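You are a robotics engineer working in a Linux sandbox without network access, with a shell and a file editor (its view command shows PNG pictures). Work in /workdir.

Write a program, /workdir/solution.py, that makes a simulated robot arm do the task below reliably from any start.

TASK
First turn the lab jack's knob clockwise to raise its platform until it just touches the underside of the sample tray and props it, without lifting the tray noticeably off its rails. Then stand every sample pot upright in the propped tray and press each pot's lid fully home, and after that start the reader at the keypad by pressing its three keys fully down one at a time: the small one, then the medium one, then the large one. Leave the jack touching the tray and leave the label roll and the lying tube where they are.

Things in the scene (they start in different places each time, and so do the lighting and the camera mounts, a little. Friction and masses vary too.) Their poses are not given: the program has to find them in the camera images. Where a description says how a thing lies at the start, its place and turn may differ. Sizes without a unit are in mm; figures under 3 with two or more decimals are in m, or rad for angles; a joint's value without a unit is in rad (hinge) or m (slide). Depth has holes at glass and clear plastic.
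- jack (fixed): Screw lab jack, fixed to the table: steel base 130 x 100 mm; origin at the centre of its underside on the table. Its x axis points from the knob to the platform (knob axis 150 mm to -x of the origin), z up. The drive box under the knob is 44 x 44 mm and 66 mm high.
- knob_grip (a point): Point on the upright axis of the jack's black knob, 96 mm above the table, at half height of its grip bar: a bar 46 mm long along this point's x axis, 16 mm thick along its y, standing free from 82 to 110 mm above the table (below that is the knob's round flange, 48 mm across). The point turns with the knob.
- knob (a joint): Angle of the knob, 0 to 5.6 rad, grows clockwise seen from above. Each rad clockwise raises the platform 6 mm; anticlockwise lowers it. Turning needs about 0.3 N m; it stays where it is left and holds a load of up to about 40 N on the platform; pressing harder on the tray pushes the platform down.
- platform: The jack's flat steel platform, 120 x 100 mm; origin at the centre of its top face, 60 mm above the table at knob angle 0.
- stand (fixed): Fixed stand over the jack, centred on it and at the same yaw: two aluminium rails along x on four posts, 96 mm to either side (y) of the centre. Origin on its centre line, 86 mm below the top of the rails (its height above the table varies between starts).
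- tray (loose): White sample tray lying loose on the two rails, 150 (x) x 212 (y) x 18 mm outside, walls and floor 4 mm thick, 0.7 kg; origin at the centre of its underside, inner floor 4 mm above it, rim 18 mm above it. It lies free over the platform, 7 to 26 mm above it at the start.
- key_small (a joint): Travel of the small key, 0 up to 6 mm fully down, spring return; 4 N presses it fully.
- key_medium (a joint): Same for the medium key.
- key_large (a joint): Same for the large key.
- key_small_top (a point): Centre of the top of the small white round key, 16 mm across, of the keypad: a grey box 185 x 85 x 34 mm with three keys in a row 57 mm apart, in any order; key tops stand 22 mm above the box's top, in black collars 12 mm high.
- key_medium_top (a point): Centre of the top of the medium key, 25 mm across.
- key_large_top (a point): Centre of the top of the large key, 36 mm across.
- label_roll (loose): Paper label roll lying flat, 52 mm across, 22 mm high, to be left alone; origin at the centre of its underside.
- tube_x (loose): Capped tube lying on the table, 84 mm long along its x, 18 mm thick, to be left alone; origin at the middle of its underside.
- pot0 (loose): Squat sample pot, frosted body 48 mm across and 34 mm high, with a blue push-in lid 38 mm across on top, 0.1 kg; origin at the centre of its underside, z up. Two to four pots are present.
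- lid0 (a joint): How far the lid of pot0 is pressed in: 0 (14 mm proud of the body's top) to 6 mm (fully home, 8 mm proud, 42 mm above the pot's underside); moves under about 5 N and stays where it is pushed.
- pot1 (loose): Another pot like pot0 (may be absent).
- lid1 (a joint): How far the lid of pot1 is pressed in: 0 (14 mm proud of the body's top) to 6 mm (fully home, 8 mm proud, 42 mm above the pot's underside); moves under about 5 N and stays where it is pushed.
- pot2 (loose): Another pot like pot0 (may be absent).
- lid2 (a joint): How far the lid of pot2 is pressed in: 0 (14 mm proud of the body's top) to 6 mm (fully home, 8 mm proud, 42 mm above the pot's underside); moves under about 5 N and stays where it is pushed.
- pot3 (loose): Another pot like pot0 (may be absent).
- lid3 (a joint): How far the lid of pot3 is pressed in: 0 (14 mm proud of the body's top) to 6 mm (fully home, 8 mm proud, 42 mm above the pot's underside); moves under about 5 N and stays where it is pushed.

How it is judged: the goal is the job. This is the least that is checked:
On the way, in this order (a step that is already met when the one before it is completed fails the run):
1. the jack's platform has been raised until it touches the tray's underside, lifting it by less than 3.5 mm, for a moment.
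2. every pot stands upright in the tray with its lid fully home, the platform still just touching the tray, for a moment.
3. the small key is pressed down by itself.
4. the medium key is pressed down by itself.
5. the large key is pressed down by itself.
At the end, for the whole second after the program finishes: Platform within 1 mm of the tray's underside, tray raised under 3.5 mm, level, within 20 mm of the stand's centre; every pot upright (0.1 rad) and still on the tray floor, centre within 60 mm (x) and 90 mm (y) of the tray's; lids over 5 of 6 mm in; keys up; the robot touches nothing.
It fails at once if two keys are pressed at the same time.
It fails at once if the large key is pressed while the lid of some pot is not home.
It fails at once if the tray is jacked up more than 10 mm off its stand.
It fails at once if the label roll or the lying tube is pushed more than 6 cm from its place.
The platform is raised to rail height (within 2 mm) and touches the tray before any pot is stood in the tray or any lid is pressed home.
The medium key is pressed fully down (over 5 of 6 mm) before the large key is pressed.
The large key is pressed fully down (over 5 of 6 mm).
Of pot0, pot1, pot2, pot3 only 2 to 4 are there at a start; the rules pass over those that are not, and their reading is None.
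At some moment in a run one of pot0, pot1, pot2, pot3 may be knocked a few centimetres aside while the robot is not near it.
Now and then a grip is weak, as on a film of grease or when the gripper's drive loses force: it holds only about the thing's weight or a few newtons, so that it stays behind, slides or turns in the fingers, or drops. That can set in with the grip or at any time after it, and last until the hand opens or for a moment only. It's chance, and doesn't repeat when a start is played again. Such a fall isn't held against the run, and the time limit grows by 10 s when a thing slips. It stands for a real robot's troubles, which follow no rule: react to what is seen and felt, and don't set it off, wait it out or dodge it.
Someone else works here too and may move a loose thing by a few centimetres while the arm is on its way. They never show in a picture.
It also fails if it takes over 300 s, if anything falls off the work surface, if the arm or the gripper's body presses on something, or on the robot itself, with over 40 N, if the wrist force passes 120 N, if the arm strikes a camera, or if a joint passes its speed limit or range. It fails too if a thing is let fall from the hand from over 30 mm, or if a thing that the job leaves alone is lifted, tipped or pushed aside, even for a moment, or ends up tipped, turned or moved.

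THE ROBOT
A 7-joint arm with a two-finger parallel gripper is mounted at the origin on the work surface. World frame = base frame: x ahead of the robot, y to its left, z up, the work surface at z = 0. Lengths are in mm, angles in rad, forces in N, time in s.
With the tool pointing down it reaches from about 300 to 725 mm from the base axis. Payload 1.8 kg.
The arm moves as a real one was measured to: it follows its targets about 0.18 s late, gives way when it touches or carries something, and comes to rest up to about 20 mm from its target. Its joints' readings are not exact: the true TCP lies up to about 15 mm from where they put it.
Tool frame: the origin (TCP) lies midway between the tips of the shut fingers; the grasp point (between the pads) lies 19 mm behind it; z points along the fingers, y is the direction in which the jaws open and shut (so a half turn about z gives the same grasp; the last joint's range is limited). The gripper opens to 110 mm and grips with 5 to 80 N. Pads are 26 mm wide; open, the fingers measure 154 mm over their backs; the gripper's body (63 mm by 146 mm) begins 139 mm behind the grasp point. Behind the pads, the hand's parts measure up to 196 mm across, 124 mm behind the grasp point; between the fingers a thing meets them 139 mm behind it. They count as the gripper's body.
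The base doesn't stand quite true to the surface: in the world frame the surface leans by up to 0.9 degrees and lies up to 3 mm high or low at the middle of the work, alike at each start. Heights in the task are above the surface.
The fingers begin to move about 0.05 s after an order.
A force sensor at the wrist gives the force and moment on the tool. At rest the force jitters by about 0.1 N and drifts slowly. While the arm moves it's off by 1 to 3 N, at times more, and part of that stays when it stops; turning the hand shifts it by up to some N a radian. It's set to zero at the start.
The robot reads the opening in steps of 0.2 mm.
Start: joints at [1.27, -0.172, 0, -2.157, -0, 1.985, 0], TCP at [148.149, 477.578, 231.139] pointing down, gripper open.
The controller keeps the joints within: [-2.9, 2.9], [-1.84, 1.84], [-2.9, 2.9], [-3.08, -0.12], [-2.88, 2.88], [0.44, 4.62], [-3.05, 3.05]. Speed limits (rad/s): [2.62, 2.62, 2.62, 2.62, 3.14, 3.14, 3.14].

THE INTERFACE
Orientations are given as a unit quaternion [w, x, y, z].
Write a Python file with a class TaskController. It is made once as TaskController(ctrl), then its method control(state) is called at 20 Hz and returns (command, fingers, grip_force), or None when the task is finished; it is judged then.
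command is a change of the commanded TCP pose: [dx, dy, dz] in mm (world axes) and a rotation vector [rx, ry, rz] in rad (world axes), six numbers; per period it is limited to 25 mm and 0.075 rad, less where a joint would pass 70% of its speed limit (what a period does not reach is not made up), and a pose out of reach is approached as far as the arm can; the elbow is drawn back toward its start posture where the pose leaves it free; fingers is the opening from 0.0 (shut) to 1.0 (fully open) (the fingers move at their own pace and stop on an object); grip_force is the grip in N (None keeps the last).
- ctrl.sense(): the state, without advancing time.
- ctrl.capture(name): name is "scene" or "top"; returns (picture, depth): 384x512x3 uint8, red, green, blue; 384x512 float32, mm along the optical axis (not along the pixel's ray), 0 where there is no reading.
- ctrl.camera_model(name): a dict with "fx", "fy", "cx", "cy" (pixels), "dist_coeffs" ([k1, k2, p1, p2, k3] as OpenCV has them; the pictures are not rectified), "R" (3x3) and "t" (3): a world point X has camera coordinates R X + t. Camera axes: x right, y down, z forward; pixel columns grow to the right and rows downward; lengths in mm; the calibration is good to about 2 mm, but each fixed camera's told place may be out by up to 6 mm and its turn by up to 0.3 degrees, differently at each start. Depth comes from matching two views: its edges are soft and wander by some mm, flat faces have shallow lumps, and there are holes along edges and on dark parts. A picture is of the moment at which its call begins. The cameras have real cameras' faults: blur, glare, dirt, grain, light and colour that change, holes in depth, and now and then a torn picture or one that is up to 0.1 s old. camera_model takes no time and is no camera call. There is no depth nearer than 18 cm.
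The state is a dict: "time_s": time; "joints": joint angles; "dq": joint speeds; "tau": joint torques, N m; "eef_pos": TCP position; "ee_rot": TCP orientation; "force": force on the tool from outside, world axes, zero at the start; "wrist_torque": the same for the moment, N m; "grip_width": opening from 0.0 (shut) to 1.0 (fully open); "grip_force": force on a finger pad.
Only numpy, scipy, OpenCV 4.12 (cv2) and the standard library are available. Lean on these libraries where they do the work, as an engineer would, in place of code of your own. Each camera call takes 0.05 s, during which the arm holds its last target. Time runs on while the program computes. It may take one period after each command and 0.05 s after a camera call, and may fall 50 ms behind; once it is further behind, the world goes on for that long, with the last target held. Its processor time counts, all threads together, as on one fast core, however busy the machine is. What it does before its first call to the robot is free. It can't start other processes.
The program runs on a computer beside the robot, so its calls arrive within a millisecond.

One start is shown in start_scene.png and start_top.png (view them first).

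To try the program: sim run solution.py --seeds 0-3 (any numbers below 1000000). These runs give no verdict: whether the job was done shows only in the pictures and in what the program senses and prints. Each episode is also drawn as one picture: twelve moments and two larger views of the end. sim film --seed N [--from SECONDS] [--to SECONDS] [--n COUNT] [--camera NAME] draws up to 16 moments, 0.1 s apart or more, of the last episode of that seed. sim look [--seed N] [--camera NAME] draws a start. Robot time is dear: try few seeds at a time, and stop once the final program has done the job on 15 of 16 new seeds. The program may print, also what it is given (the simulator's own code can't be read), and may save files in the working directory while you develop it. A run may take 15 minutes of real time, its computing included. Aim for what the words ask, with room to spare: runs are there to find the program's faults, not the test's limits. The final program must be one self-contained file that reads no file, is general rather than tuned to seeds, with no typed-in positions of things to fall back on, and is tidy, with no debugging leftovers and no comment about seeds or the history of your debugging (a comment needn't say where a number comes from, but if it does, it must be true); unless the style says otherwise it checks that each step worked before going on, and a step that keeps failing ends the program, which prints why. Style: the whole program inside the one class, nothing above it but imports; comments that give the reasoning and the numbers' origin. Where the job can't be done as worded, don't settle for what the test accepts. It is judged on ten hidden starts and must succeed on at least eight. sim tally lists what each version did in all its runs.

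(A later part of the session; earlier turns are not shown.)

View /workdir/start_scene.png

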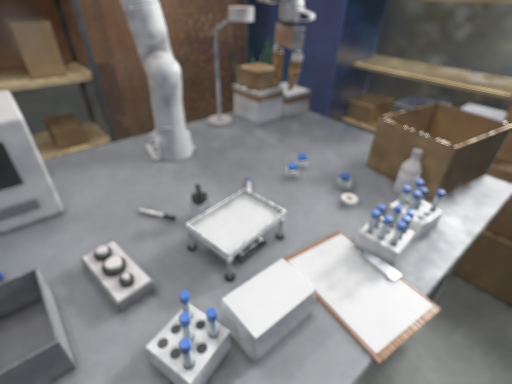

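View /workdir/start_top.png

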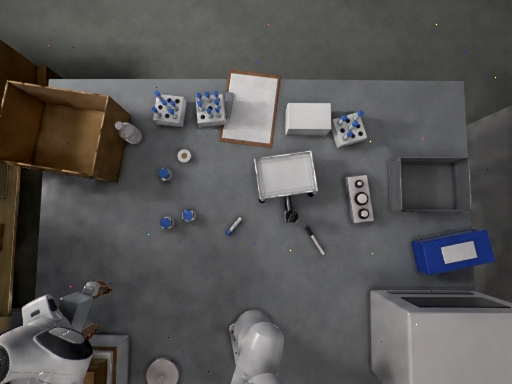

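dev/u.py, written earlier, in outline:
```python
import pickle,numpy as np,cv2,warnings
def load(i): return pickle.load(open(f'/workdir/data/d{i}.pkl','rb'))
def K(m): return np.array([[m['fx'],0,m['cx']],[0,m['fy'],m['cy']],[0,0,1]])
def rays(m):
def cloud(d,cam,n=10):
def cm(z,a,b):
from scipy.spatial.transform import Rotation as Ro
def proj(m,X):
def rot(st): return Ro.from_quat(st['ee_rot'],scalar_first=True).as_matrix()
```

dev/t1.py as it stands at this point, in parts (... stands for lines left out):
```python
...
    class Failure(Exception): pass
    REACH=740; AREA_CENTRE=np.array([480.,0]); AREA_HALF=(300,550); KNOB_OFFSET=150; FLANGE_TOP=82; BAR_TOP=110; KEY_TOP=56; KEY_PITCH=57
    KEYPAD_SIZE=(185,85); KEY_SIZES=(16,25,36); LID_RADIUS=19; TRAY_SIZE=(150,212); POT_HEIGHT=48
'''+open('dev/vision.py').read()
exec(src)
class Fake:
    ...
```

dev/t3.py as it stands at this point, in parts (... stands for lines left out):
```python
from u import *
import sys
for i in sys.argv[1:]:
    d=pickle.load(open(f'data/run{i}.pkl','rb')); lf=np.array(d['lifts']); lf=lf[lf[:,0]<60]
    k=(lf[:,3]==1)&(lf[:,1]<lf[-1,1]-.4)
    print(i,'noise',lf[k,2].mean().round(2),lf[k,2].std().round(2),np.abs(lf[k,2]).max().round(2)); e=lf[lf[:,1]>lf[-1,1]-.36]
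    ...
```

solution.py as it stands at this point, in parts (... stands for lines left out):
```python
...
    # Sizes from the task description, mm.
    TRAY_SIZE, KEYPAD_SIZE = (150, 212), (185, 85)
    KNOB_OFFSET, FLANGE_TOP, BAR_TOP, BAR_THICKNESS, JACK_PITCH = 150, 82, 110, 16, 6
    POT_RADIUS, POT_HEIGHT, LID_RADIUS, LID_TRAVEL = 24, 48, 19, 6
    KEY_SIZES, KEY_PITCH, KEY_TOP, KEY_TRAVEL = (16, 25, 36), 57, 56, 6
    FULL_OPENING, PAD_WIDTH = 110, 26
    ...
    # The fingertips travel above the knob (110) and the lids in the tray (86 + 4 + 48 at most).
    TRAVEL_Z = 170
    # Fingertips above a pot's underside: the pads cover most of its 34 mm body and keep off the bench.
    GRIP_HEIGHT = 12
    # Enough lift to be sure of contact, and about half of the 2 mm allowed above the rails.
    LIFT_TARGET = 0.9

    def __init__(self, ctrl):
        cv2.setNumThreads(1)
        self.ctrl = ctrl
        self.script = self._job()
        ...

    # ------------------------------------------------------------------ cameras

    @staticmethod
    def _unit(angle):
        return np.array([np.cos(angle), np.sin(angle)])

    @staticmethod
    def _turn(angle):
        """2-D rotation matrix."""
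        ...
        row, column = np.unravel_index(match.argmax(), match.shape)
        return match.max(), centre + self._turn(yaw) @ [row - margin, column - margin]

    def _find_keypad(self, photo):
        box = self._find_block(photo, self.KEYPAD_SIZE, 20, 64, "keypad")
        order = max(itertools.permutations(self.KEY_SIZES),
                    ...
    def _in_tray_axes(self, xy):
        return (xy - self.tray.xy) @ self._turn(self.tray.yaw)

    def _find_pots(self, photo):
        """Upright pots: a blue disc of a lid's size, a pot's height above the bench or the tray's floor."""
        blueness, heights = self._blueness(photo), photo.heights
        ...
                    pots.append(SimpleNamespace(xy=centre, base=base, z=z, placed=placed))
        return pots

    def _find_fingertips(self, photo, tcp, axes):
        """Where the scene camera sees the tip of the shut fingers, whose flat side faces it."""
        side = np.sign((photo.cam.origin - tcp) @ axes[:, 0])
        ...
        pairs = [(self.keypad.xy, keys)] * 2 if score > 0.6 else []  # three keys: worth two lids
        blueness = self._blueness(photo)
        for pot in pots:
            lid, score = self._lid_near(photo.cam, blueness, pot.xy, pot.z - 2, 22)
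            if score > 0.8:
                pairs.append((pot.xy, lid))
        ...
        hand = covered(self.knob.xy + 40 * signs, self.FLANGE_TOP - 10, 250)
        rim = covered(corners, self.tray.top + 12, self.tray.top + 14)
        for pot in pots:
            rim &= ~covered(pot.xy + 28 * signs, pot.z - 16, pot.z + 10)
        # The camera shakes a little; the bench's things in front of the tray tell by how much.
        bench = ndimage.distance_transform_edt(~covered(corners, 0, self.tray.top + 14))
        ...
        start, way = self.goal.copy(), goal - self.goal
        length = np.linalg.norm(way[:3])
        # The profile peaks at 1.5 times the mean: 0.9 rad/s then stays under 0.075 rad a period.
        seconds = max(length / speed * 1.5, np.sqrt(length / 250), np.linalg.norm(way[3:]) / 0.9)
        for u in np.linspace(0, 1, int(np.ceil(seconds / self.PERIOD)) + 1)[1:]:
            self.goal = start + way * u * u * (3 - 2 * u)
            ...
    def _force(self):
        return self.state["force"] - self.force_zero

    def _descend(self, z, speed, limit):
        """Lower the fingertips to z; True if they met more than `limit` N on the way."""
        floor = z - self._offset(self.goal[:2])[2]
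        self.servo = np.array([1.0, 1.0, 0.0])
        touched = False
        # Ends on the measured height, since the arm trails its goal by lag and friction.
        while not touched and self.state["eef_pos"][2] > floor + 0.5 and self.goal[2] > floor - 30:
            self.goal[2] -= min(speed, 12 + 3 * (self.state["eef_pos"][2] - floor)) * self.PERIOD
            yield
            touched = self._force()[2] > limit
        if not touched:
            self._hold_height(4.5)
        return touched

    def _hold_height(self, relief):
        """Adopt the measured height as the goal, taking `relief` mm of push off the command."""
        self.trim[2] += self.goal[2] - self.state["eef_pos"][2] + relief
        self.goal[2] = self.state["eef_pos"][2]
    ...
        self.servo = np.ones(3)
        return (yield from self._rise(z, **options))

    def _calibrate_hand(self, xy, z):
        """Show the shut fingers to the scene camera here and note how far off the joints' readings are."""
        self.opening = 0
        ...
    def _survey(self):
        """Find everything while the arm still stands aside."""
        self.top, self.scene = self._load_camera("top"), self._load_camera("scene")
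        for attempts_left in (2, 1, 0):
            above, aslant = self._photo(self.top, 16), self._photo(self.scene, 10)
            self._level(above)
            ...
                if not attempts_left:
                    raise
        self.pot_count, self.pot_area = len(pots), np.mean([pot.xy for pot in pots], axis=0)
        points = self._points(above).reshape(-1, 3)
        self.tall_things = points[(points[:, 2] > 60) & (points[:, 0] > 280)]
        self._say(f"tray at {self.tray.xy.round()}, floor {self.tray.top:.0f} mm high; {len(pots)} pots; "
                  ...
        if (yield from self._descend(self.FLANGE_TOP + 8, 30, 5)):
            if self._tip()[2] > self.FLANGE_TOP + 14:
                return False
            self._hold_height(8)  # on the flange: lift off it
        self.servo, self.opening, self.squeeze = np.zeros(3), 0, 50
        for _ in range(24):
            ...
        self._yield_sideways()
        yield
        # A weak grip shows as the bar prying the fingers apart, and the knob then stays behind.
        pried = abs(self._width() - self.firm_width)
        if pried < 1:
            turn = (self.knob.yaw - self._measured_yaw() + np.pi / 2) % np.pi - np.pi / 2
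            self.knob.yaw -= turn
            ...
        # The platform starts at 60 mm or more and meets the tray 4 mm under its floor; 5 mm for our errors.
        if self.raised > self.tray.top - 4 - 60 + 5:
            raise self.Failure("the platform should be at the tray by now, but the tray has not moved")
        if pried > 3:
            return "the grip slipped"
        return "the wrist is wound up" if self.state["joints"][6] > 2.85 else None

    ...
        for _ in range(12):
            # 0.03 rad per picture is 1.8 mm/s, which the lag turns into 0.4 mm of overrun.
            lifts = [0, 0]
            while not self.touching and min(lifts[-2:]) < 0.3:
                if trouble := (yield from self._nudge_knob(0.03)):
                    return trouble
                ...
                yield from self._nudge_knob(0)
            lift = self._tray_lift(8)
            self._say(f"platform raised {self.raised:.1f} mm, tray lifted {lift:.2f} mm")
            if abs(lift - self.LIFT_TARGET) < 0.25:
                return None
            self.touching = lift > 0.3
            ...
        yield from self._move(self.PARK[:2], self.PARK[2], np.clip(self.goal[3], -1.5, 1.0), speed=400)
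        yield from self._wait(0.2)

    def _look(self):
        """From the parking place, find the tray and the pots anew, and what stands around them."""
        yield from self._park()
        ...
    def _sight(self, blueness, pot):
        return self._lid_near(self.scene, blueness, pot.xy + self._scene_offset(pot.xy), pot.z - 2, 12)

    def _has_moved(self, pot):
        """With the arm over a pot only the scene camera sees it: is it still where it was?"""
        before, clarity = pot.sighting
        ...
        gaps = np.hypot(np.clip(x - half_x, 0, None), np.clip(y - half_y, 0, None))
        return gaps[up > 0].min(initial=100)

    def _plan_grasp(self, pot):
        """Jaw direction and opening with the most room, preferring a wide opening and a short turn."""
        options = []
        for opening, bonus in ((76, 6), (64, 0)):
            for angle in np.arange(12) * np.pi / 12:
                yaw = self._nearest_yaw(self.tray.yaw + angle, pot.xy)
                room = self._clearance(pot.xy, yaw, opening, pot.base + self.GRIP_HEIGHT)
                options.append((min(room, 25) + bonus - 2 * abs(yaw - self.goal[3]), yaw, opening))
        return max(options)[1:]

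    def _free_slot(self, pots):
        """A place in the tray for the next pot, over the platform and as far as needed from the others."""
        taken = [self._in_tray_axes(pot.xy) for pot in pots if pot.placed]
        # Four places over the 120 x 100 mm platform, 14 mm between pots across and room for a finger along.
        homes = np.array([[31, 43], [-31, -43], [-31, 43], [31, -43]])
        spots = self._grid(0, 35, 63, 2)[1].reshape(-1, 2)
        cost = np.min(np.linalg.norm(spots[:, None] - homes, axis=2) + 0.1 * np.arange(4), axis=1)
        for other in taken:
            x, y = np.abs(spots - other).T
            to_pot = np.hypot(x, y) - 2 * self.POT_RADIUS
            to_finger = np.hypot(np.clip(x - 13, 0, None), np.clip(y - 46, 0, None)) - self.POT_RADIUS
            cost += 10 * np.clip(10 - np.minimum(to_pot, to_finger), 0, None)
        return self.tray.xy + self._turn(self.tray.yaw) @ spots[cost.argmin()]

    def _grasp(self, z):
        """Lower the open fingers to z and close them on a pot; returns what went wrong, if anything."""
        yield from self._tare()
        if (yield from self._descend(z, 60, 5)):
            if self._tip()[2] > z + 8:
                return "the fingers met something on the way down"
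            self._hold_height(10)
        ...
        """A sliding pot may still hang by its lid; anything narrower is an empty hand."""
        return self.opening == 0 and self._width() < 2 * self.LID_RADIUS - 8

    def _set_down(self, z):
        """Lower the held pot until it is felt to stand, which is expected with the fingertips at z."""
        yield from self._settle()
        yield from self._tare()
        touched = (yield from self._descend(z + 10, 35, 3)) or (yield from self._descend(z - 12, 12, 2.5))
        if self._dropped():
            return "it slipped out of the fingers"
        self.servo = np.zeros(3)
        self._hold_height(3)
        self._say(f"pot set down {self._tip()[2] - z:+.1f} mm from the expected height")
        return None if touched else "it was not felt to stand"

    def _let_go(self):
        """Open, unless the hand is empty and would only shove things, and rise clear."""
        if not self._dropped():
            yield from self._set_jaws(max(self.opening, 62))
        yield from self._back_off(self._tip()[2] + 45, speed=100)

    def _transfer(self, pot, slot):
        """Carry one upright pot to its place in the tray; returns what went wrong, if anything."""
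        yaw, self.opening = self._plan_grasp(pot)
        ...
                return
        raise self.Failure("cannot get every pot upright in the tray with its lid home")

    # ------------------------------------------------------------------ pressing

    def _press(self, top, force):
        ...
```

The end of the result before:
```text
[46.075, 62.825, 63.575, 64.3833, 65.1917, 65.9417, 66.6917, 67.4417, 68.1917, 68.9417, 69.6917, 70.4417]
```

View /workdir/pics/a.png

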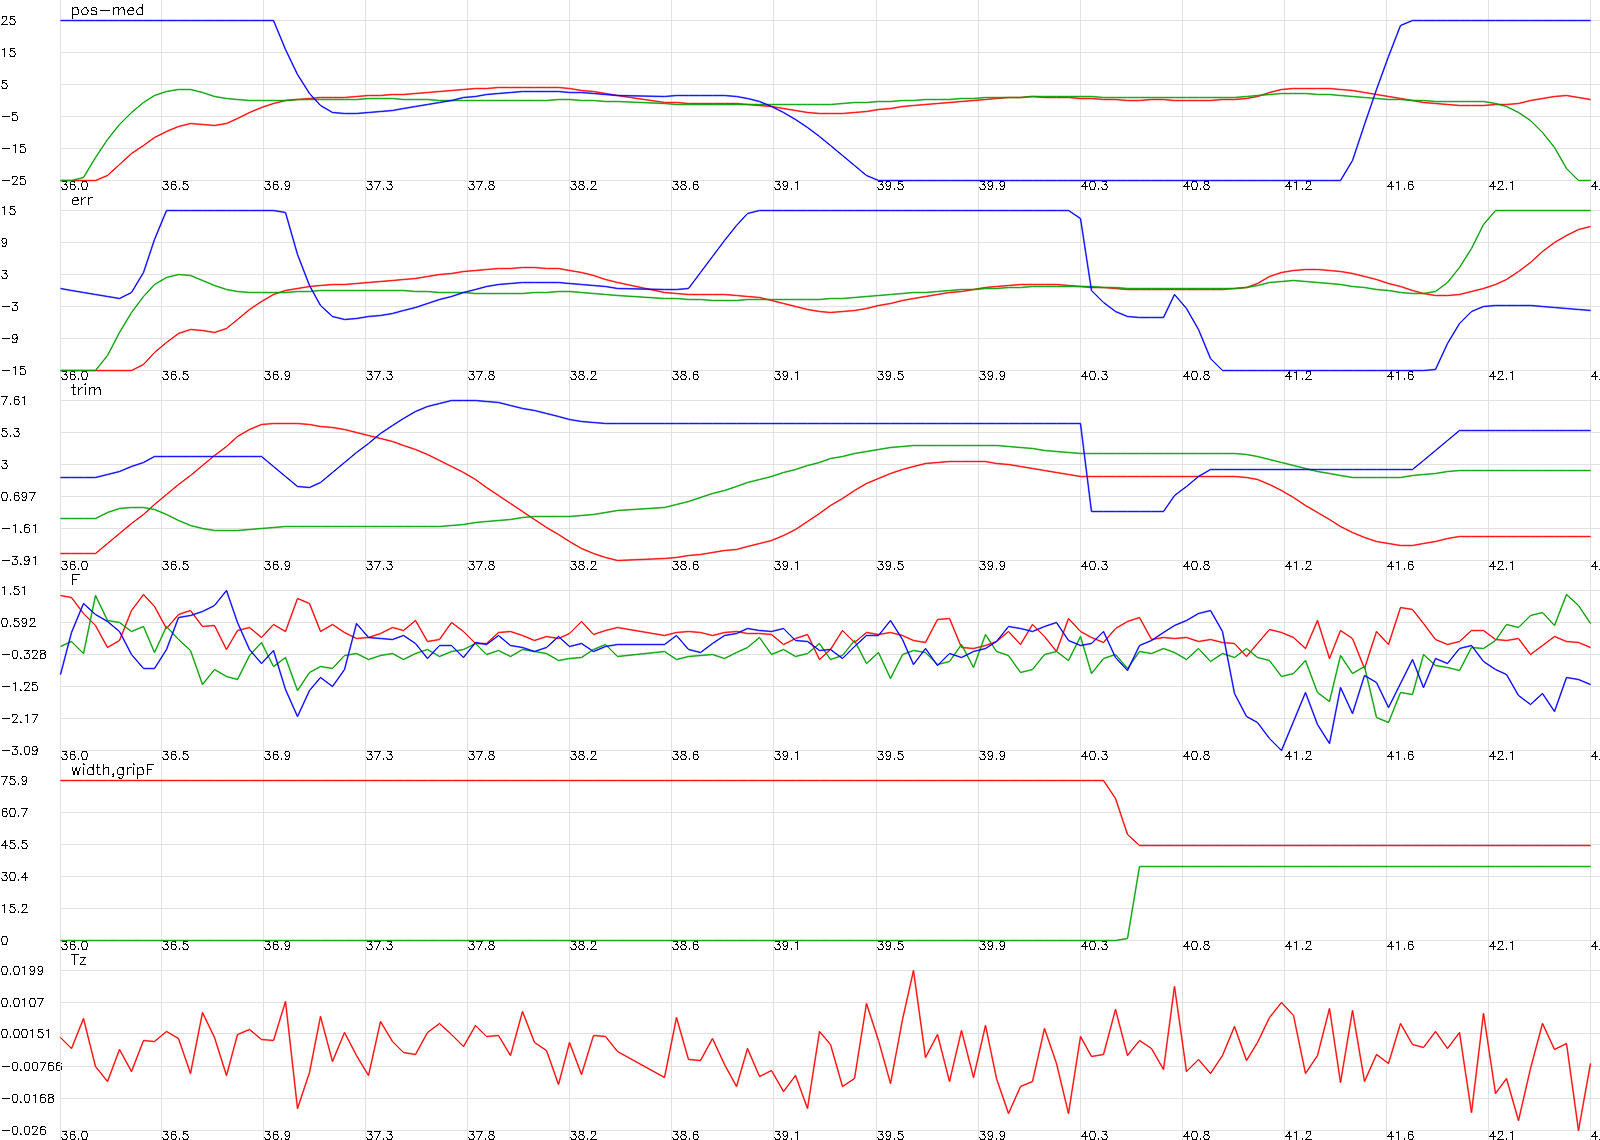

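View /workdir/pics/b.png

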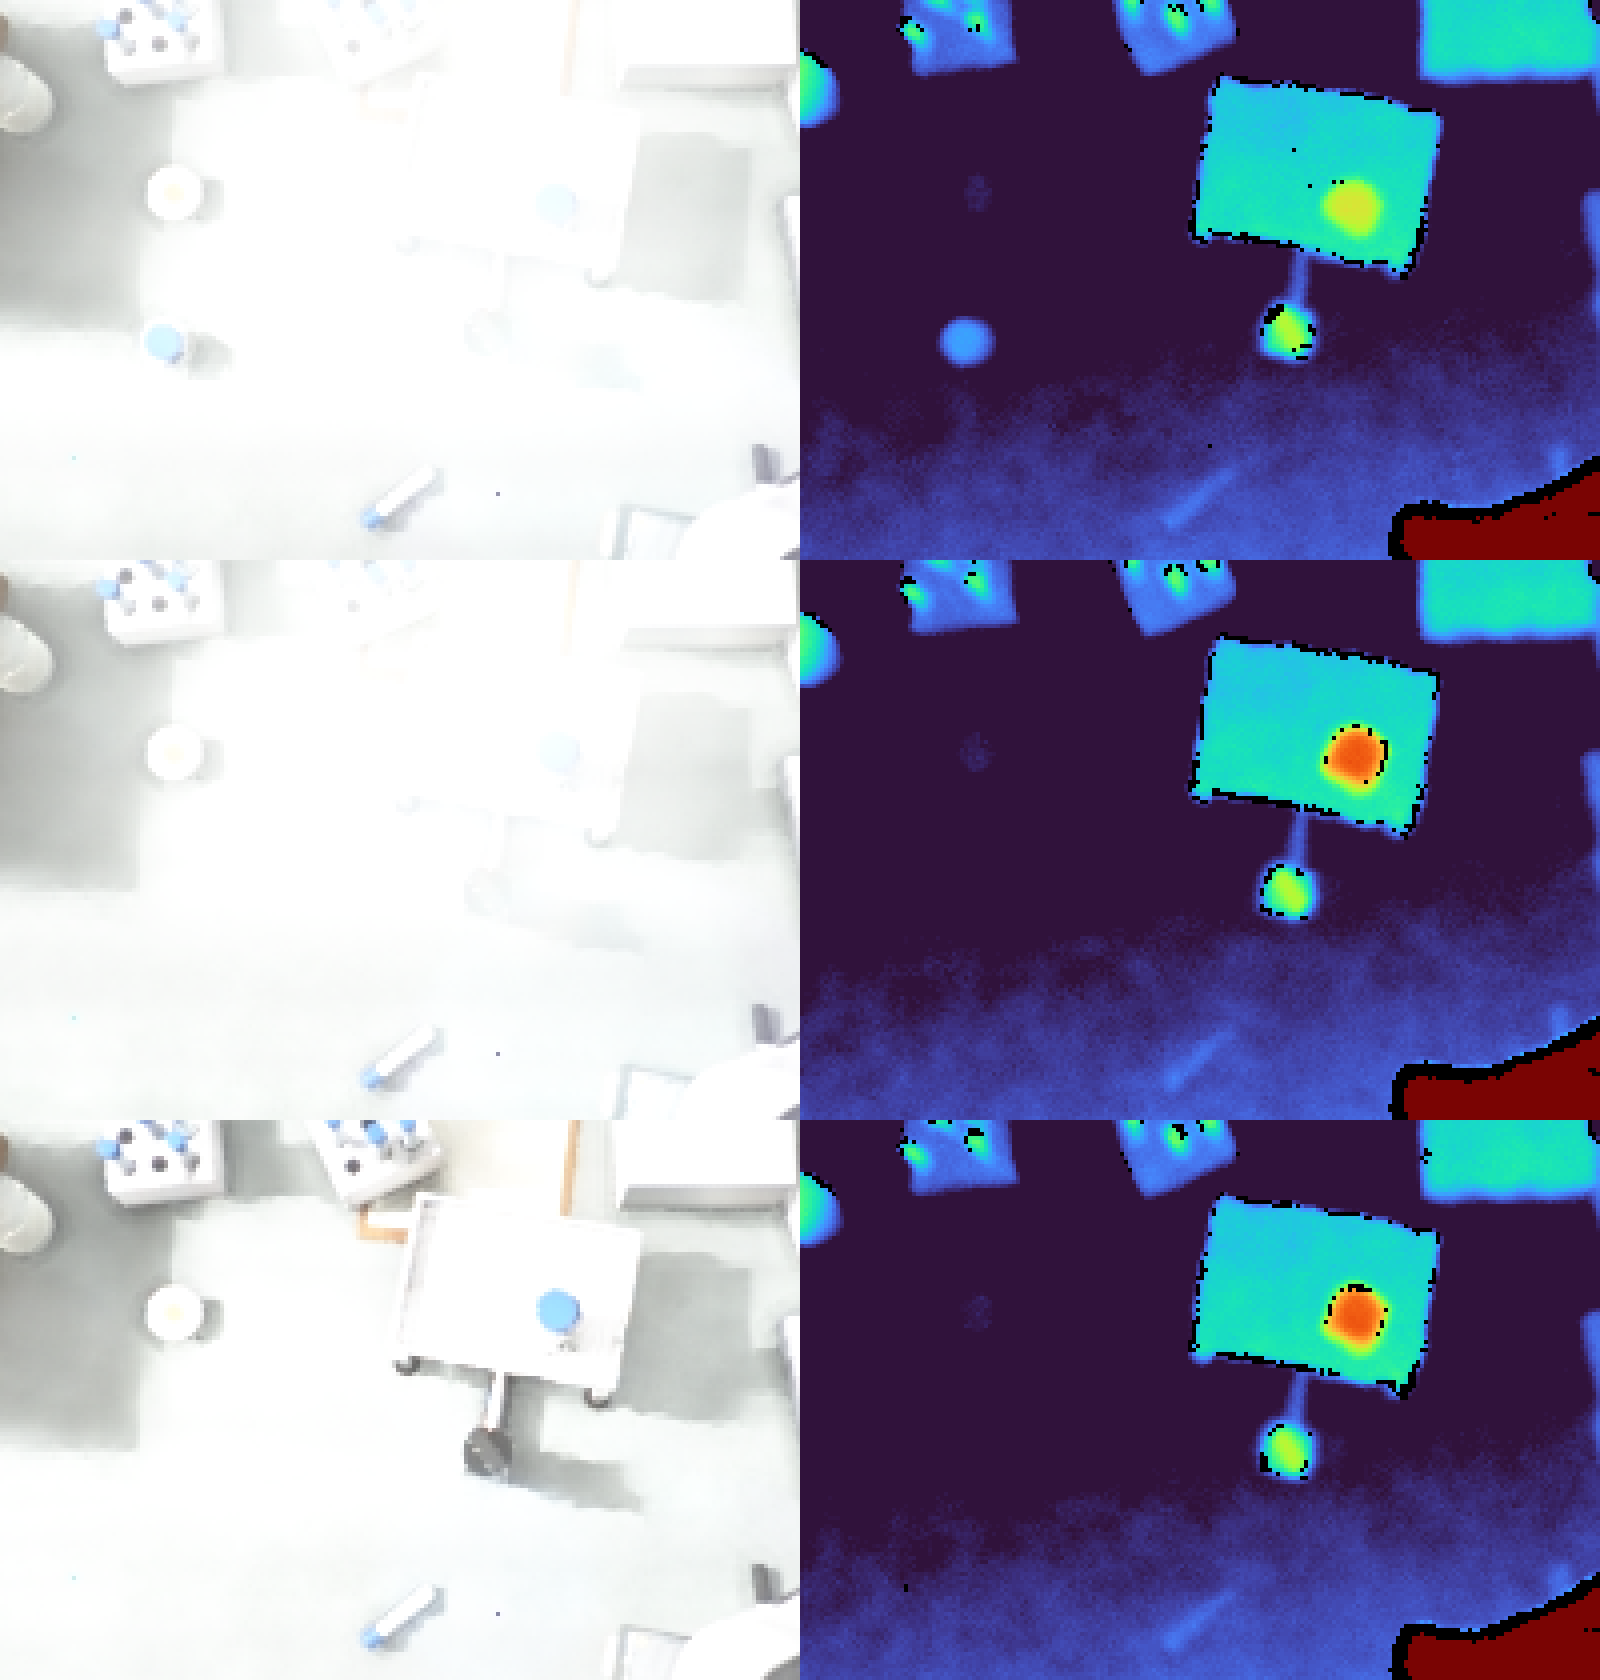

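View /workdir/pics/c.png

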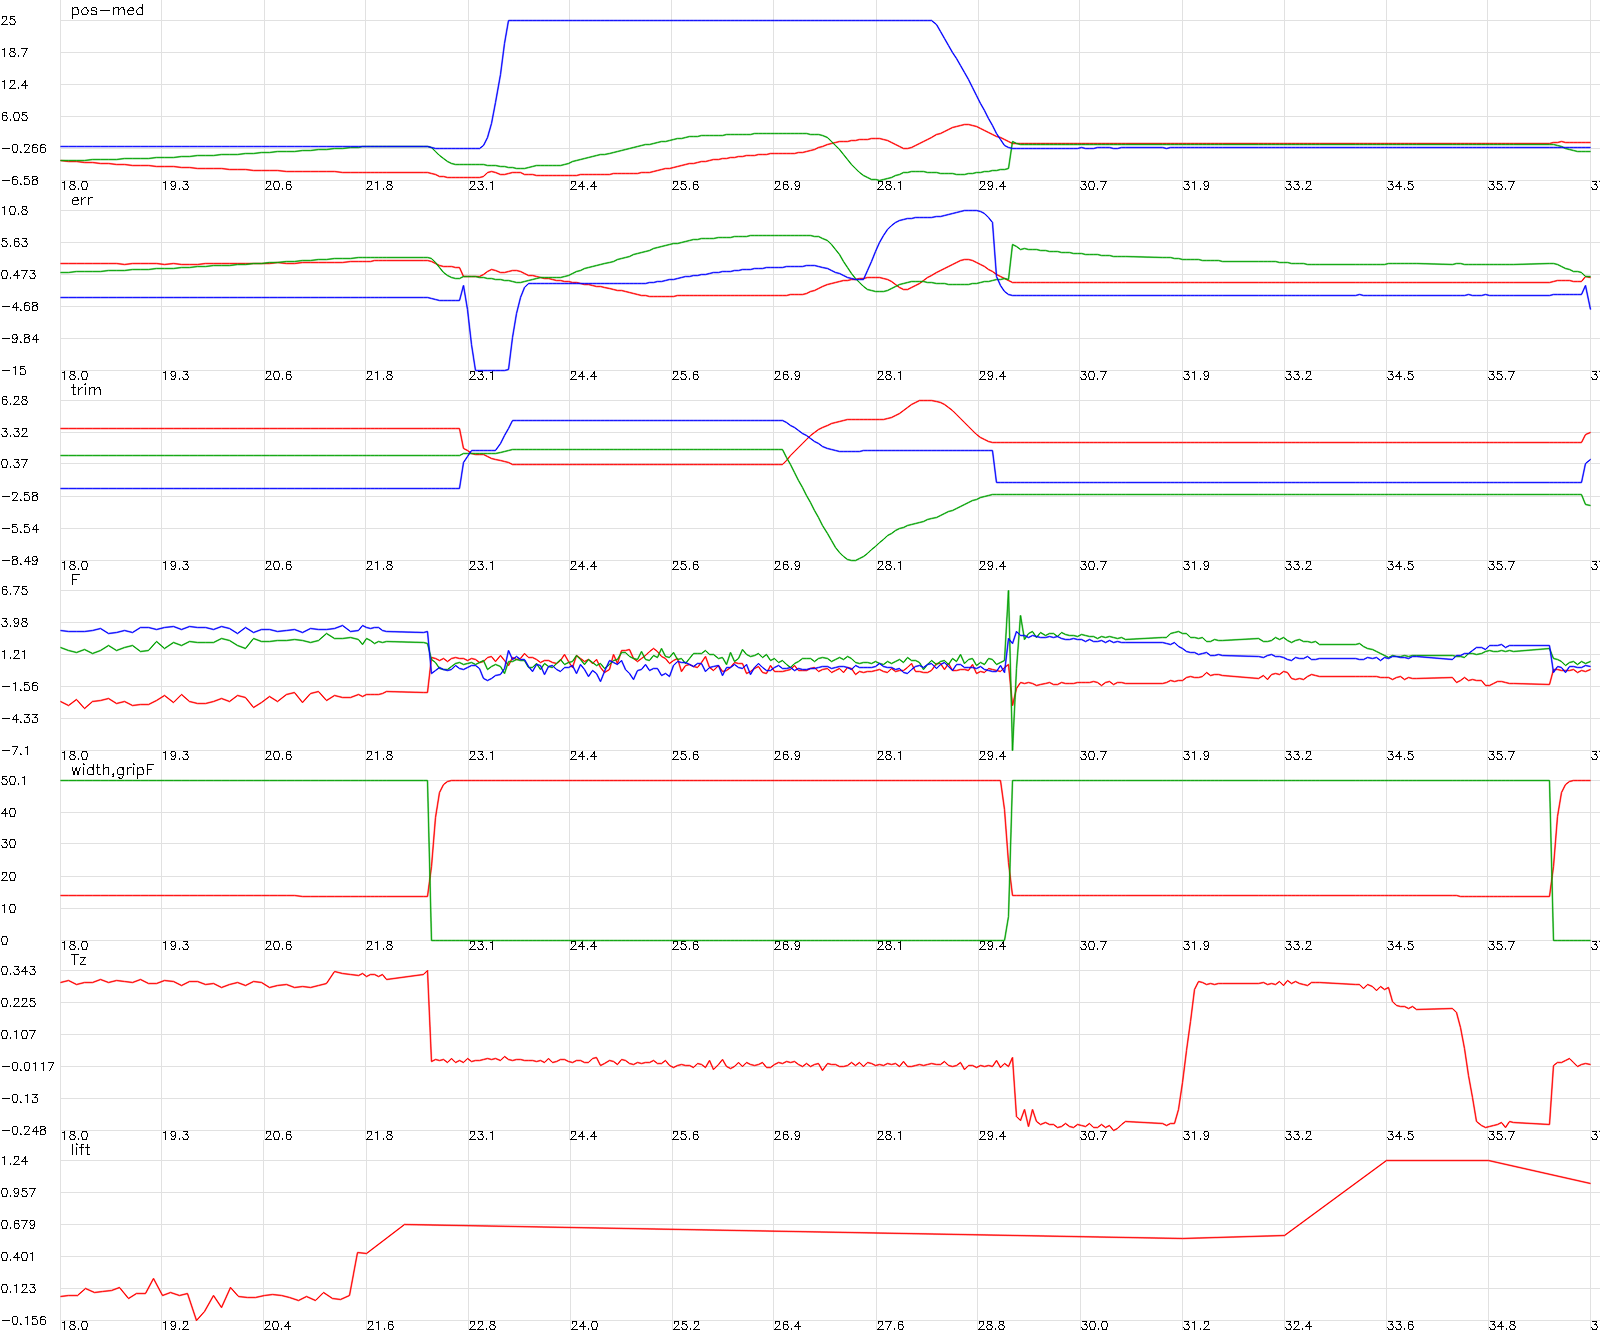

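```bash
cd /workdir; python3 - <<'E'
def rep(a,b):
    global s
    assert s.count(a)==1,(a,s.count(a)); s=s.replace(a,b)
def cut(a,b,new):
    global s
    i=s.index(a); j=s.index(b,i); s=s[:i]+new+s[j:]
s=open('dev/vision.py').read()
cut("    def _find_keypad(self","    @staticmethod\n    def _blueness",'''    def _find_keypad(self, above, aslant):
        """The box is found by its height; both cameras vote on the keys' order, as glare can blind one."""
        box = self._find_block(above, self.KEYPAD_SIZE, 20, 64, "keypad")
        votes = {order: sum(self._match_keys(photo, box.xy, box.yaw, order)[0] for photo in (above, aslant))
                 for order in itertools.permutations(self.KEY_SIZES)}
        second, order = sorted(votes, key=votes.get)[-2:]
        if votes[order] < 1.1 or votes[order] < votes[second] + 0.2:
            raise self.Failure("cannot tell the keys apart")
        score, centre, yaw = max(((*self._match_keys(above, box.xy, yaw, order), yaw)
                                  for yaw in box.yaw + np.linspace(-0.06, 0.06, 5)), key=lambda match: match[0])
        if score < 0.7:
            centre, yaw = box.xy, box.yaw
        keys = [centre + (order.index(size) - 1) * self.KEY_PITCH * self._unit(yaw) for size in self.KEY_SIZES]
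        return SimpleNamespace(xy=centre, yaw=yaw, order=order, keys=keys)

''')
cut("    def _find_pots(self","    def _find_fingertips",'''    def _floors(self):
        """A 3 mm grid, and the two floors a pot may stand on: the bench and the tray, each with its cells."""
        xy, _ = self._grid(self.AREA_CENTRE, *self.AREA_HALF, 3)
        outside = (np.abs(self._in_tray_axes(xy)) - np.array(self.TRAY_SIZE) / 2).max(axis=2)
        return xy, ((0, (outside > 10) & (np.linalg.norm(xy, axis=2) < self.REACH)), (self.tray.top, outside < 0))

    def _pot(self, xy, base, upright=True):
        # The walls keep a pot on the tray's floor within 47 and 78 mm; beyond that it sits on the rim.
        placed = upright and base > 0 and (np.abs(self._in_tray_axes(xy)) < [52, 83]).all()
        return SimpleNamespace(xy=xy, base=base, upright=upright, placed=placed)

    def _find_pots(self, photo):
        """Upright pots: a blue disc of a lid's size, however pale, a pot's height above its floor."""
        blueness = self._blueness(photo)
        xy, floors = self._floors()
        radius = np.linalg.norm(self._grid(0, 30, 30, 3)[1], axis=2)
        disc, ring = radius < 16, (radius > 22) & (radius < 30)
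        pots = []
        for base, cells in floors:
            z = base + self.POT_HEIGHT - 3
            contrast = cv2.filter2D(self._plan(photo.cam, blueness, xy, z), -1, disc / disc.sum() - ring / ring.sum())
            rise = cv2.blur(self._plan(photo.cam, photo.heights, xy, z), (7, 7)) - base
            peaks = (contrast == ndimage.maximum_filter(contrast, 11)) & (contrast > 0.01) & (rise > 28) & (rise < 60)
            for guess in xy[peaks & cells]:
                centre, score = self._lid_near(photo.cam, blueness, guess, z, 5)
                if score > 0.88 and all(np.linalg.norm(centre - pot.xy) > 30 for pot in pots):
                    pots.append(self._pot(centre, base))
        return pots

    def _find_lumps(self, photo, pots):
        """Pot-sized things that show no lid and were not there at the start: fallen pots, or pots in glare."""
        xy, floors = self._floors()
        disc = np.linalg.norm(self._grid(0, 18, 18, 3)[1], axis=2) < 18
        lumps = []
        for base, cells in floors:
            rise = self._plan(photo.cam, photo.heights - self.bare_heights, xy, base + 40)
            new = (rise > 22) & (rise < 70)
            for pot in pots:
                new &= np.linalg.norm(xy - pot.xy, axis=2) > self.POT_RADIUS + 6
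            while (filled := cv2.filter2D(new.astype(np.float32), -1, disc / disc.sum()) * cells).max() > 0.85:
                near = np.linalg.norm(xy - xy[filled > filled.max() - 0.01][0], axis=2) < 40
                lumps.append(self._pot(xy[new & near].mean(axis=0), base, upright=False))
                new &= ~near
        return lumps

    def _lid_direction(self, photo, pot):
        """Which way a lying pot's lid points (seen from above it is a blue stripe), or None if none shows."""
        xy, local = self._grid(pot.xy, 34, 34, 1)
        blue = self._plan(photo.cam, self._blueness(photo), xy, pot.base + 32) * (np.linalg.norm(local, axis=2) < 34)
        if blue.max() < 0.06:
            return None
        labels, _ = ndimage.label(blue > 0.5 * blue.max())
        stripe = local[labels == labels.flat[blue.argmax()]]
        spreads, axes = np.linalg.eigh(np.cov(stripe.T))
        way = stripe.mean(axis=0)
        if spreads[1] > 2 * spreads[0]:
            way = axes[:, 0] * np.sign(axes[:, 0] @ way)
        return np.arctan2(way[1], way[0])

''')
rep("self._lid_near(photo.cam, blueness, pot.xy, pot.z - 2, 22)","self._lid_near(photo.cam, blueness, pot.xy, self.LID_MIDDLE, 22)")
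rep("covered(pot.xy + 28 * signs, pot.z - 16, pot.z + 10)","covered(pot.xy + 28 * signs, pot.base + 28, pot.base + self.POT_HEIGHT + 6)")
open('dev/vision.py','w').write(s)

s=open('dev/consts.py').read()
rep("POT_RADIUS, POT_HEIGHT, LID_RADIUS, LID_TRAVEL = 24, 48, 19, 6","POT_RADIUS, POT_HEIGHT, LID_RADIUS, LID_MIDDLE, LID_TRAVEL = 24, 48, 19, 41, 6")
rep("GRIP_HEIGHT = 12","GRIP_HEIGHT = 13")
rep("""about half of the 2 mm allowed above the rails.
    LIFT_TARGET = 0.9""","""half of the 2 mm allowed above the rails.
    LIFT_TARGET = 1.0""")
open('dev/consts.py','w').write(s)

s=open('dev/motion.py').read()
rep("np.linalg.norm(way[3:]) / 0.9)","np.hypot(way[3], 1.5 * way[4]) / 0.9)")
cut("    def _descend(self","    def _hold_height",'''    def _descend(self, z, speed, limit):
        """Lower the fingertips to z; True if they met more than `limit` N on the way."""
        floor = z - self._offset(self.goal[:2])[2]
        self.servo = np.array([1.0, 1.0, 0.0])
        # The arm trails its goal by lag and friction, so steer by where it is about to come to rest.
        coming = self.state["eef_pos"][2]
        while coming > floor and self.goal[2] > floor - 30:
            before = self.state["eef_pos"][2]
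            self.goal[2] -= min(speed, 10 + 3 * (coming - floor)) * self.PERIOD
            yield
            if self._force()[2] > limit:
                return True
            coming = self.state["eef_pos"][2] + (self.state["eef_pos"][2] - before) * self.LAG / self.PERIOD
        return False

''')
rep('''            self._hold_height(8)  # on''','''            self._hold_height(8)  # on''')
rep('''    def _calibrate_hand(self, xy, z):''','''    def _calibrate_hand(self, xy, z):''')
cut("        for attempts_left in (2, 1, 0):","        points = self._points(above)",'''        # Glare comes and goes within seconds, so a failed look is worth repeating.
        for attempts_left in reversed(range(12)):
            above, aslant = self._photo(self.top, 16), self._photo(self.scene, 10)
            self._level(above)
            self._level(aslant)
            self._add_heights(above)
            try:
                self.tray = self._find_block(above, self.TRAY_SIZE, 58, 115, "tray")
                self.knob = self._find_knob(above)
                self.keypad = self._find_keypad(above, aslant)
                pots = self._find_pots(above)
                if not 2 <= len(pots) <= 4:
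                    raise self.Failure(f"{len(pots)} pots seen, but there are two to four")
                self._register_scene(aslant, pots)
                break
            except self.Failure:
                if not attempts_left:
                    raise
        self.pot_count = len(pots)
        self.bare_heights = above.heights.copy()
        for pot in pots:
            self.bare_heights[np.linalg.norm(self._points(above)[..., :2] - pot.xy, axis=2) < 40] = 0
''')
rep("        pried = abs(self._width() - self.firm_width)\n","        self.firm_width = min(self.firm_width, self._width())\n        pried = self._width() - self.firm_width\n")
rep("        if pried > 3:\n","        if pried > 3 or self.firm_width < self.BAR_THICKNESS / 2:\n")
rep("abs(lift - self.LIFT_TARGET) < 0.25","abs(lift - self.LIFT_TARGET) < 0.3")
rep("min(lifts[-2:]) < 0.3:","min(lifts[-2:]) < 0.35:")
cut("    def _look(self):","    def _has_moved",'''    def _see_pots(self):
        """Every pot in the top camera's view, upright or not."""
        self.view = self._add_heights(self._photo(self.top, 8))
        pots = self._find_pots(self.view)
        return pots + self._find_lumps(self.view, pots)

    def _look(self):
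        """From the parking place, find the pots and the tray anew, and what stands around them."""
        yield from self._park()
        for _ in range(6):
            pots = self._see_pots()
            blueness = self._blueness(self._photo(self.scene, 3))
            for index, pot in enumerate(pots):
                sighting = self._sight(blueness, pot)
                # Where glare has wiped out the top camera's colour, the scene camera vouches for the lid.
                if not pot.upright and self._in_glare(pot) and sighting[1] > 0.8:
                    pots[index] = self._pot(pot.xy, pot.base)
                pots[index].sighting = sighting
            if len(pots) >= self.pot_count and not any(not pot.upright and self._in_glare(pot) for pot in pots):
                break
            yield from self._wait(0.5)
        self.tray = self._fit_block(self.view, self.TRAY_SIZE, self.tray)
        points = self._points(self.view).reshape(-1, 3)
        self.obstacles = np.vstack([points[(points[:, 2] > 8) & (points[:, 2] < 150)], self.tall_things])
        return pots

    def _in_glare(self, pot):
        return self._plan(self.top, self.view.grey, self._grid(pot.xy, 20, 20, 2)[0], pot.base + 40).min() > 225

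    def _sight(self, blueness, pot):
        return self._lid_near(self.scene, blueness, pot.xy + self._scene_offset(pot.xy), pot.base + self.LID_MIDDLE, 12)

''')
cut("    def _plan_grasp(self","    def _grasp(self",'''    def _plan_grasp(self, pot):
        """Jaw direction and opening with the most room.

        Given room, the jaws close along the scene camera's line of sight: the hand's place is least sure
        that way, and closing jaws centre the pot.
        """
        towards = self.scene.origin[:2] - pot.xy
        options = []
        for opening, bonus in ((76, 6), (64, 0)):
            for angle in np.arange(12) * np.pi / 12:
                yaw = self._nearest_yaw(np.arctan2(towards[1], towards[0]) + angle, pot.xy)
                room = self._clearance(pot.xy, yaw, opening, pot.base + self.GRIP_HEIGHT)
                options.append((min(room, 20) + bonus - 4 * abs(np.cos(angle)), yaw, opening))
        return max(options)[1:]

    def _free_slot(self, taken):
        """A place in the tray for the next pot, with room for it and for a finger on either side."""
        # Four homes over the 120 x 100 mm platform; other spots serve when a pot has been knocked into one.
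        homes = np.array([[31, 43], [-31, -43], [-31, 43], [31, -43]])
        spots = self._grid(0, 39, 65, 2)[1].reshape(-1, 2)
        cost = np.min(np.linalg.norm(spots[:, None] - homes, axis=2) + 0.1 * np.arange(4), axis=1)
        for other in taken:
            x, y = np.abs(spots - self._in_tray_axes(other.xy)).T
            to_pot = np.hypot(x, y) - 2 * self.POT_RADIUS
            to_finger = np.hypot(np.clip(x - 13, 0, None), np.clip(y - 42, 0, None)) - self.POT_RADIUS
            cost += 10 * np.clip(10 - np.minimum(to_pot, to_finger), 0, None)
        return self.tray.xy + self._turn(self.tray.yaw) @ spots[cost.argmin()]

''')
cut("    def _set_down(self","    def _let_go",'''    def _set_down(self, z):
        """Lower the held pot until it is felt to stand, which is expected with the fingertips at z."""
        yield from self._settle()
        yield from self._tare()
        touched = (yield from self._descend(z + 10, 35, 3)) or (yield from self._descend(z - 14, 12, 2.5))
        if self._dropped():
            return "it slipped out of the fingers"
        self.servo = np.zeros(3)
        self._hold_height(3)
        self._say(f"pot set down {self._tip()[2] - z:+.1f} mm from the expected height")
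        # Still held by its body, a pot cannot hang more than 34 - 13 mm lower than it was gripped.
        if self._tip()[2] > z + 24 and self._width() > 2 * self.LID_RADIUS + 2:
            return self.BLOCKED
        return None if touched else "it was not felt to stand"

''')
cut("    def _transfer(self","    # ------------------------------------------------------------------ pressing",'''    def _carry(self, xy, z, yaw, tilt=0.0):
        """Up to z and across with a pot; False as soon as it is lost."""
        return ((yield from self._back_off(z, speed=200, abort=self._dropped))
                and (yield from self._move(xy, z, yaw, tilt, abort=self._dropped)))

    def _transfer(self, pot, pots):
        """Take one upright pot into the tray; returns what went wrong, if anything."""
        hover = pot.base + self.POT_HEIGHT + 45
        yaw, opening = self._plan_grasp(pot)
        if min(np.linalg.norm(place - pot.xy) for place, _ in self.hand_offsets) > 60:
            yield from self._calibrate_hand(pot.xy, hover + 25)
        else:
            yield from self._travel(pot.xy, hover + 25, self._nearest_yaw(yaw, pot.xy))
        self.opening = opening
        yield from self._move(pot.xy, hover, self._nearest_yaw(yaw, pot.xy))
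        yield from self._settle(2)
        if self._has_moved(pot):
            return "it has been moved"
        if trouble := (yield from self._grasp(pot.base + self.GRIP_HEIGHT)):
            return trouble

        # Pots in the tray may have been knocked since the last look; if the arm hides some, mind both views.
        before = [other for other in pots if other.base and other is not pot]
        taken = [other for other in self._see_pots() if other.base] if before else []
        if len(taken) < len(before):
            taken += before
        slot = self._free_slot(taken)
        # High enough to clear the rim, the knob and those pots even if this one slides down to its lid.
        height = max(self.BAR_TOP, self.tray.top + (self.POT_HEIGHT if taken else 14)) + self.POT_HEIGHT
        if not (yield from self._carry(slot, height, self._nearest_yaw(self.tray.yaw, slot))):
            return "it slipped out of the fingers"
        trouble = yield from self._set_down(self.tray.top + self.GRIP_HEIGHT)
        if trouble == self.BLOCKED and (yield from self._carry(pot.xy, height, self._nearest_yaw(yaw, pot.xy))):
            yield from self._move(pot.xy, pot.base + self.POT_HEIGHT + 15, speed=150)
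            yield from self._set_down(pot.base + self.GRIP_HEIGHT)
        return trouble

    def _clear_spot(self, tilt):
        """Place on the bench and yaw with the most room for a pot and for the hand leaning over at this tilt."""
        points, options = self.obstacles[::3], []
        for radius, azimuth, turn in itertools.product((420, 480, 540), np.arange(-0.7, 0.9, 0.1), range(-2, 3)):
            xy = radius * self._unit(azimuth)
            back = self._attitude(azimuth + turn, tilt).apply([0, 0, -1])
            # The wrist, some 320 mm behind the tips, has to stay within the arm's reach.
            if 320 < np.linalg.norm(xy + 320 * back[:2]) < 620:
                local = points - np.r_[xy, 17]
                along = np.clip(local @ back, 0, 400)
                girth = np.interp(along, (0, 120, 140), (45, 65, 100))
                options.append(((np.linalg.norm(local - along[:, None] * back, axis=1) - girth).min(),
                                azimuth + turn, tuple(xy)))
        _, yaw, xy = max(options)
        return np.array(xy), yaw

    def _stand_up(self, pot):
        """Grip a fallen pot with the hand leaning towards its lid, lean the other way and set it on the bench.

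        A squat pot rights itself from the last few degrees. One that stood on its lid ends up lying,
        and is stood up in the next round.
        """
        azimuth, way = np.arctan2(pot.xy[1], pot.xy[0]), self._lid_direction(self.view, pot)
        centre, z = pot.xy, pot.base + self.POT_RADIUS - 5
        if way is None:
            way, z = azimuth + np.pi, z + 6
        else:
            centre = centre - 8 * self._unit(way)  # the middle of the body, without the lid
        yaw = azimuth + (way - azimuth + np.pi / 2) % np.pi - np.pi / 2
        sign = np.sign(np.cos(way - yaw))
        # Leaning outward takes the wrist farther from the base, so lean less near the end of the reach.
        lean = np.arcsin(np.clip((700 - np.linalg.norm(centre)) / (320 * max(np.cos(way - azimuth), 0.1)), 0.1, 0.55))
        yield from self._calibrate_hand(centre, pot.base + self.POT_HEIGHT + 70)
        self.opening = 72
        yield from self._move(centre, pot.base + self.POT_HEIGHT + 45, yaw, sign * lean)
        yield from self._settle(2)
        if trouble := (yield from self._grasp(z)):
            return trouble
        tilt = -sign * min(1.45 - lean, 0.95)
        spot, yaw = self._clear_spot(tilt)
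        if not (yield from self._carry(spot, self.TRAVEL_Z + 10, yaw, tilt)):
            return "it slipped out of the fingers"
        yield from self._move(spot, 60, yaw, tilt, speed=150)
        return (yield from self._set_down(18))

    def _fill_tray(self):
        """Look, then do what is missing, until a look shows every pot in the tray and closed."""
        yield from self._calibrate_hand(self.tray.xy, self.tray.top + 75)
        closed, gauge = [], None
        for _ in range(self.pot_count + 10):
            pots = yield from self._look()
            self._say(f"pots {[(p.upright, (self._in_tray_axes(p.xy) if p.base else p.xy).round().tolist()) for p in pots]}")
            if gauge:
                self._say(f"sag {self._read_lift(gauge, 8):.2f}")
            self.pot_count = max(self.pot_count, sum(pot.upright for pot in pots))
            placed = [pot for pot in pots if pot.placed]
            waiting = [pot for pot in pots if not pot.placed]
            # A closed pot that has been knocked aside is no longer recognised, and is simply pressed again.
            unclosed = [pot for pot in placed if all(np.linalg.norm(pot.xy - xy) > 8 for xy in closed)]
            if len(placed) < self.pot_count:
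                if not waiting:
                    raise self.Failure("a pot is nowhere to be seen within reach")
                # First what blocks the tray, then the nearest upright pot, so that none is carried over another.
                pot = min(waiting, key=lambda pot: (not pot.base, not pot.upright, np.linalg.norm(pot.xy - self.tray.xy)))
                if trouble := (yield from self._transfer(pot, pots) if pot.upright else self._stand_up(pot)):
                    self._say(f"pot at {pot.xy.round()}: {trouble}")
                yield from self._let_go()
                closed, gauge = [], None
            elif unclosed:
                gauge = self._lift_gauge(placed)
                closed += yield from self._close_lids(unclosed)
            else:
                return
        raise self.Failure("cannot get every pot upright in the tray with its lid home")

''')
open('dev/motion.py','w').write(s)
s=open('dev/consts.py').read()
rep("\n    def __init__",'''    BLOCKED = "something stands in its place"

    def __init__''')
open('dev/consts.py','w').write(s)
E
cat dev/head.py dev/consts.py dev/vision.py dev/motion.py > solution.py
cat > dev/t4.py <<'E'
from u import *
import sys,time,glob; sys.path.insert(0,'/workdir')
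from solution import *
class Fake:
    def __init__(s,d): s.d=d; s.k=0
    def camera_model(s,n): return s.d[n+'_model']
    def capture(s,n): s.k+=1; return s.d[n][s.k%len(s.d[n])]
for i in range(12):
    T=TaskController(Fake(load(i))); T.state={'time_s':0}; t0=time.process_time(); T._survey(); print('  ',time.process_time()-t0)
    if i<2: continue
    for l in pickle.load(open(f'data/run{i}.pkl','rb'))['looks']:
        c=l[1].astype(np.float32); ph=T._add_heights(SimpleNamespace(cam=T.top,colour=c,grey=c.mean(2),depth=l[2]))
        t0=time.process_time(); p=T._find_pots(ph); q=T._find_lumps(ph,p); t0=time.process_time()-t0
        q2=T._find_lumps(ph,[])
        print('    ',round(l[0]),len(p),[x.xy.round() for x in q],'depth only',len(q2),[round(float(min(np.linalg.norm(x.xy-y.xy) for y in q2)),1) for x in p] if q2 else '',round(t0,2))
E
python3 dev/t4.py
```

```text
[  0.0 s] tray at [591. -36.], floor 85 mm high; 2 pots; keys in the order (25, 36, 16)
   1.0796117159999998
[  0.0 s] tray at [600.  25.], floor 86 mm high; 3 pots; keys in the order (16, 36, 25)
   1.1797898260000004
[  0.0 s] tray at [ 573. -116.], floor 79 mm high; 3 pots; keys in the order (16, 25, 36)
   1.0906785869999998
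     0 3 [] depth only 3 [3.0, 3.6, 4.5] 0.17
     25 3 [] depth only 3 [4.0, 2.9, 5.1] 0.2
     47 3 [] depth only 3 [2.0, 4.5, 1.5] 0.2
     65 3 [] depth only 3 [4.5, 3.8, 1.9] 0.22
     84 3 [] depth only 3 [2.6, 1.5, 2.5] 0.22
     109 3 [] depth only 3 [1.7, 2.2, 1.6] 0.21
[  0.0 s] tray at [619. -56.], floor 82 mm high; 3 pots; keys in the order (36, 25, 16)
   1.1299491550000011
     0 3 [] depth only 3 [2.1, 3.7, 0.2] 0.21
     37 3 [] depth only 3 [0.7, 2.8, 1.0] 0.22
     60 3 [] depth only 3 [1.2, 2.9, 2.0] 0.23
     76 3 [] depth only 3 [2.8, 0.3, 2.7] 0.22
     95 3 [] depth only 3 [3.6, 1.0, 3.1] 0.21
     119 3 [] depth only 3 [2.6, 1.2, 1.7] 0.21
[  0.0 s] tray at [613. -99.], floor 88 mm high; 4 pots; keys in the order (16, 36, 25)
   1.0851506089999994
     0 4 [] depth only 4 [0.7, 0.8, 3.2, 3.6] 0.19
     30 4 [] depth only 4 [0.3, 0.8, 3.3, 4.1] 0.19
     51 4 [] depth only 4 [0.5, 0.6, 2.1, 1.5] 0.21
     67 4 [] depth only 4 [1.4, 3.0, 2.2, 0.8] 0.21
     86 4 [] depth only 4 [3.6, 1.1, 4.0, 0.6] 0.21
     104 4 [] depth only 4 [1.8, 2.1, 3.8, 0.8] 0.23
     135 4 [] depth only 4 [1.8, 1.6, 2.4, 0.6] 0.28
[  0.0 s] tray at [577. -24.], floor 82 mm high; 2 pots; keys in the order (16, 25, 36)
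   1.1561791679999995
     0 2 [] depth only 2 [2.2, 1.3] 0.19
     23 2 [] depth only 2 [1.8, 2.3] 0.15
     44 2 [] depth only 2 [1.8, 2.0] 0.15
     60 2 [] depth only 2 [2.3, 1.0] 0.21
     78 2 [] depth only 2 [2.0, 1.1] 0.15
[  0.0 s] tray at [ 591. -115.], floor 85 mm high; 3 pots; keys in the order (16, 25, 36)
   1.206619878999998
     0 3 [] depth only 3 [3.4, 2.6, 2.4] 0.21
     44 3 [] depth only 3 [0.4, 2.6, 2.4] 0.23
     61 3 [] depth only 3 [1.0, 2.9, 2.0] 0.24
     79 3 [] depth only 3 [0.4, 1.8, 4.4] 0.23
     101 3 [] depth only 3 [0.8, 3.5, 2.9] 0.22
     126 3 [] depth only 3 [1.6, 3.5, 1.5] 0.24
[  0.0 s] tray at [623. -44.], floor 76 mm high; 4 pots; keys in the order (25, 36, 16)
   1.0802806499999988
     0 4 [] depth only 4 [0.9, 2.0, 5.1, 5.3] 0.2
     29 4 [] depth only 4 [0.8, 2.0, 5.5, 5.4] 0.22
     47 4 [] depth only 4 [0.7, 2.3, 4.7, 1.8] 0.23
     62 4 [] depth only 4 [1.2, 3.8, 1.9, 0.7] 0.21
     82 4 [] depth only 4 [0.9, 1.9, 1.7, 0.4] 0.2
     102 4 [] depth only 4 [3.1, 1.3, 1.6, 0.6] 0.21
     136 4 [] depth only 4 [1.5, 1.1, 0.9, 2.1] 0.22
[  0.0 s] tray at [609. -45.], floor 82 mm high; 2 pots; keys in the order (16, 36, 25)
   1.0144851280000005
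     0 2 [] depth only 2 [2.0, 1.7] 0.19
     46 2 [] depth only 2 [0.6, 3.6] 0.21
     62 2 [] depth only 2 [0.8, 3.2] 0.21
     83 2 [] depth only 2 [1.6, 3.7] 0.21
     101 2 [] depth only 2 [0.5, 2.2] 0.21
[  0.0 s] tray at [604. -37.], floor 87 mm high; 3 pots; keys in the order (16, 25, 36)
   1.2532436579999988
     0 3 [] depth only 3 [3.9, 1.1, 2.9] 0.19
     46 3 [] depth only 3 [1.4, 3.5, 1.6] 0.21
     62 3 [] depth only 3 [1.2, 3.7, 5.7] 0.2
     77 3 [] depth only 3 [2.0, 2.4, 5.1] 0.24
     95 3 [] depth only 3 [4.3, 2.6, 5.5] 0.22
     120 3 [] depth only 3 [3.8, 2.8, 5.3] 0.21
[  0.0 s] tray at [599. -44.], floor 85 mm high; 3 pots; keys in the order (16, 36, 25)
   1.2214575799999992
     0 3 [] depth only 3 [3.0, 1.4, 0.3] 0.18
     33 3 [] depth only 3 [2.5, 1.7, 1.3] 0.2
     51 3 [] depth only 3 [3.3, 1.6, 3.2] 0.21
     69 3 [] depth only 3 [3.1, 2.1, 4.4] 0.22
     88 3 [] depth only 3 [2.3, 1.2, 2.6] 0.21
     114 3 [] depth only 3 [1.2, 0.4, 2.9] 0.22
[  0.0 s] tray at [646. -16.], floor 78 mm high; 2 pots; keys in the order (16, 36, 25)
   1.0430113760000026
     46 2 [] depth only 2 [3.3, 3.9] 0.17
     63 0 [] depth only 0  0.19
     64 0 [] depth only 0  0.18
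     64 0 [] depth only 0  0.2
     65 0 [] depth only 0  0.17
     66 0 [] depth only 0  0.17
     67 0 [] depth only 0  0.16
     67 0 [] depth only 0  0.15
     68 0 [] depth only 0  0.14
     69 0 [] depth only 0  0.15
     70 0 [] depth only 0  0.15
     70 0 [] depth only 0  0.15
```

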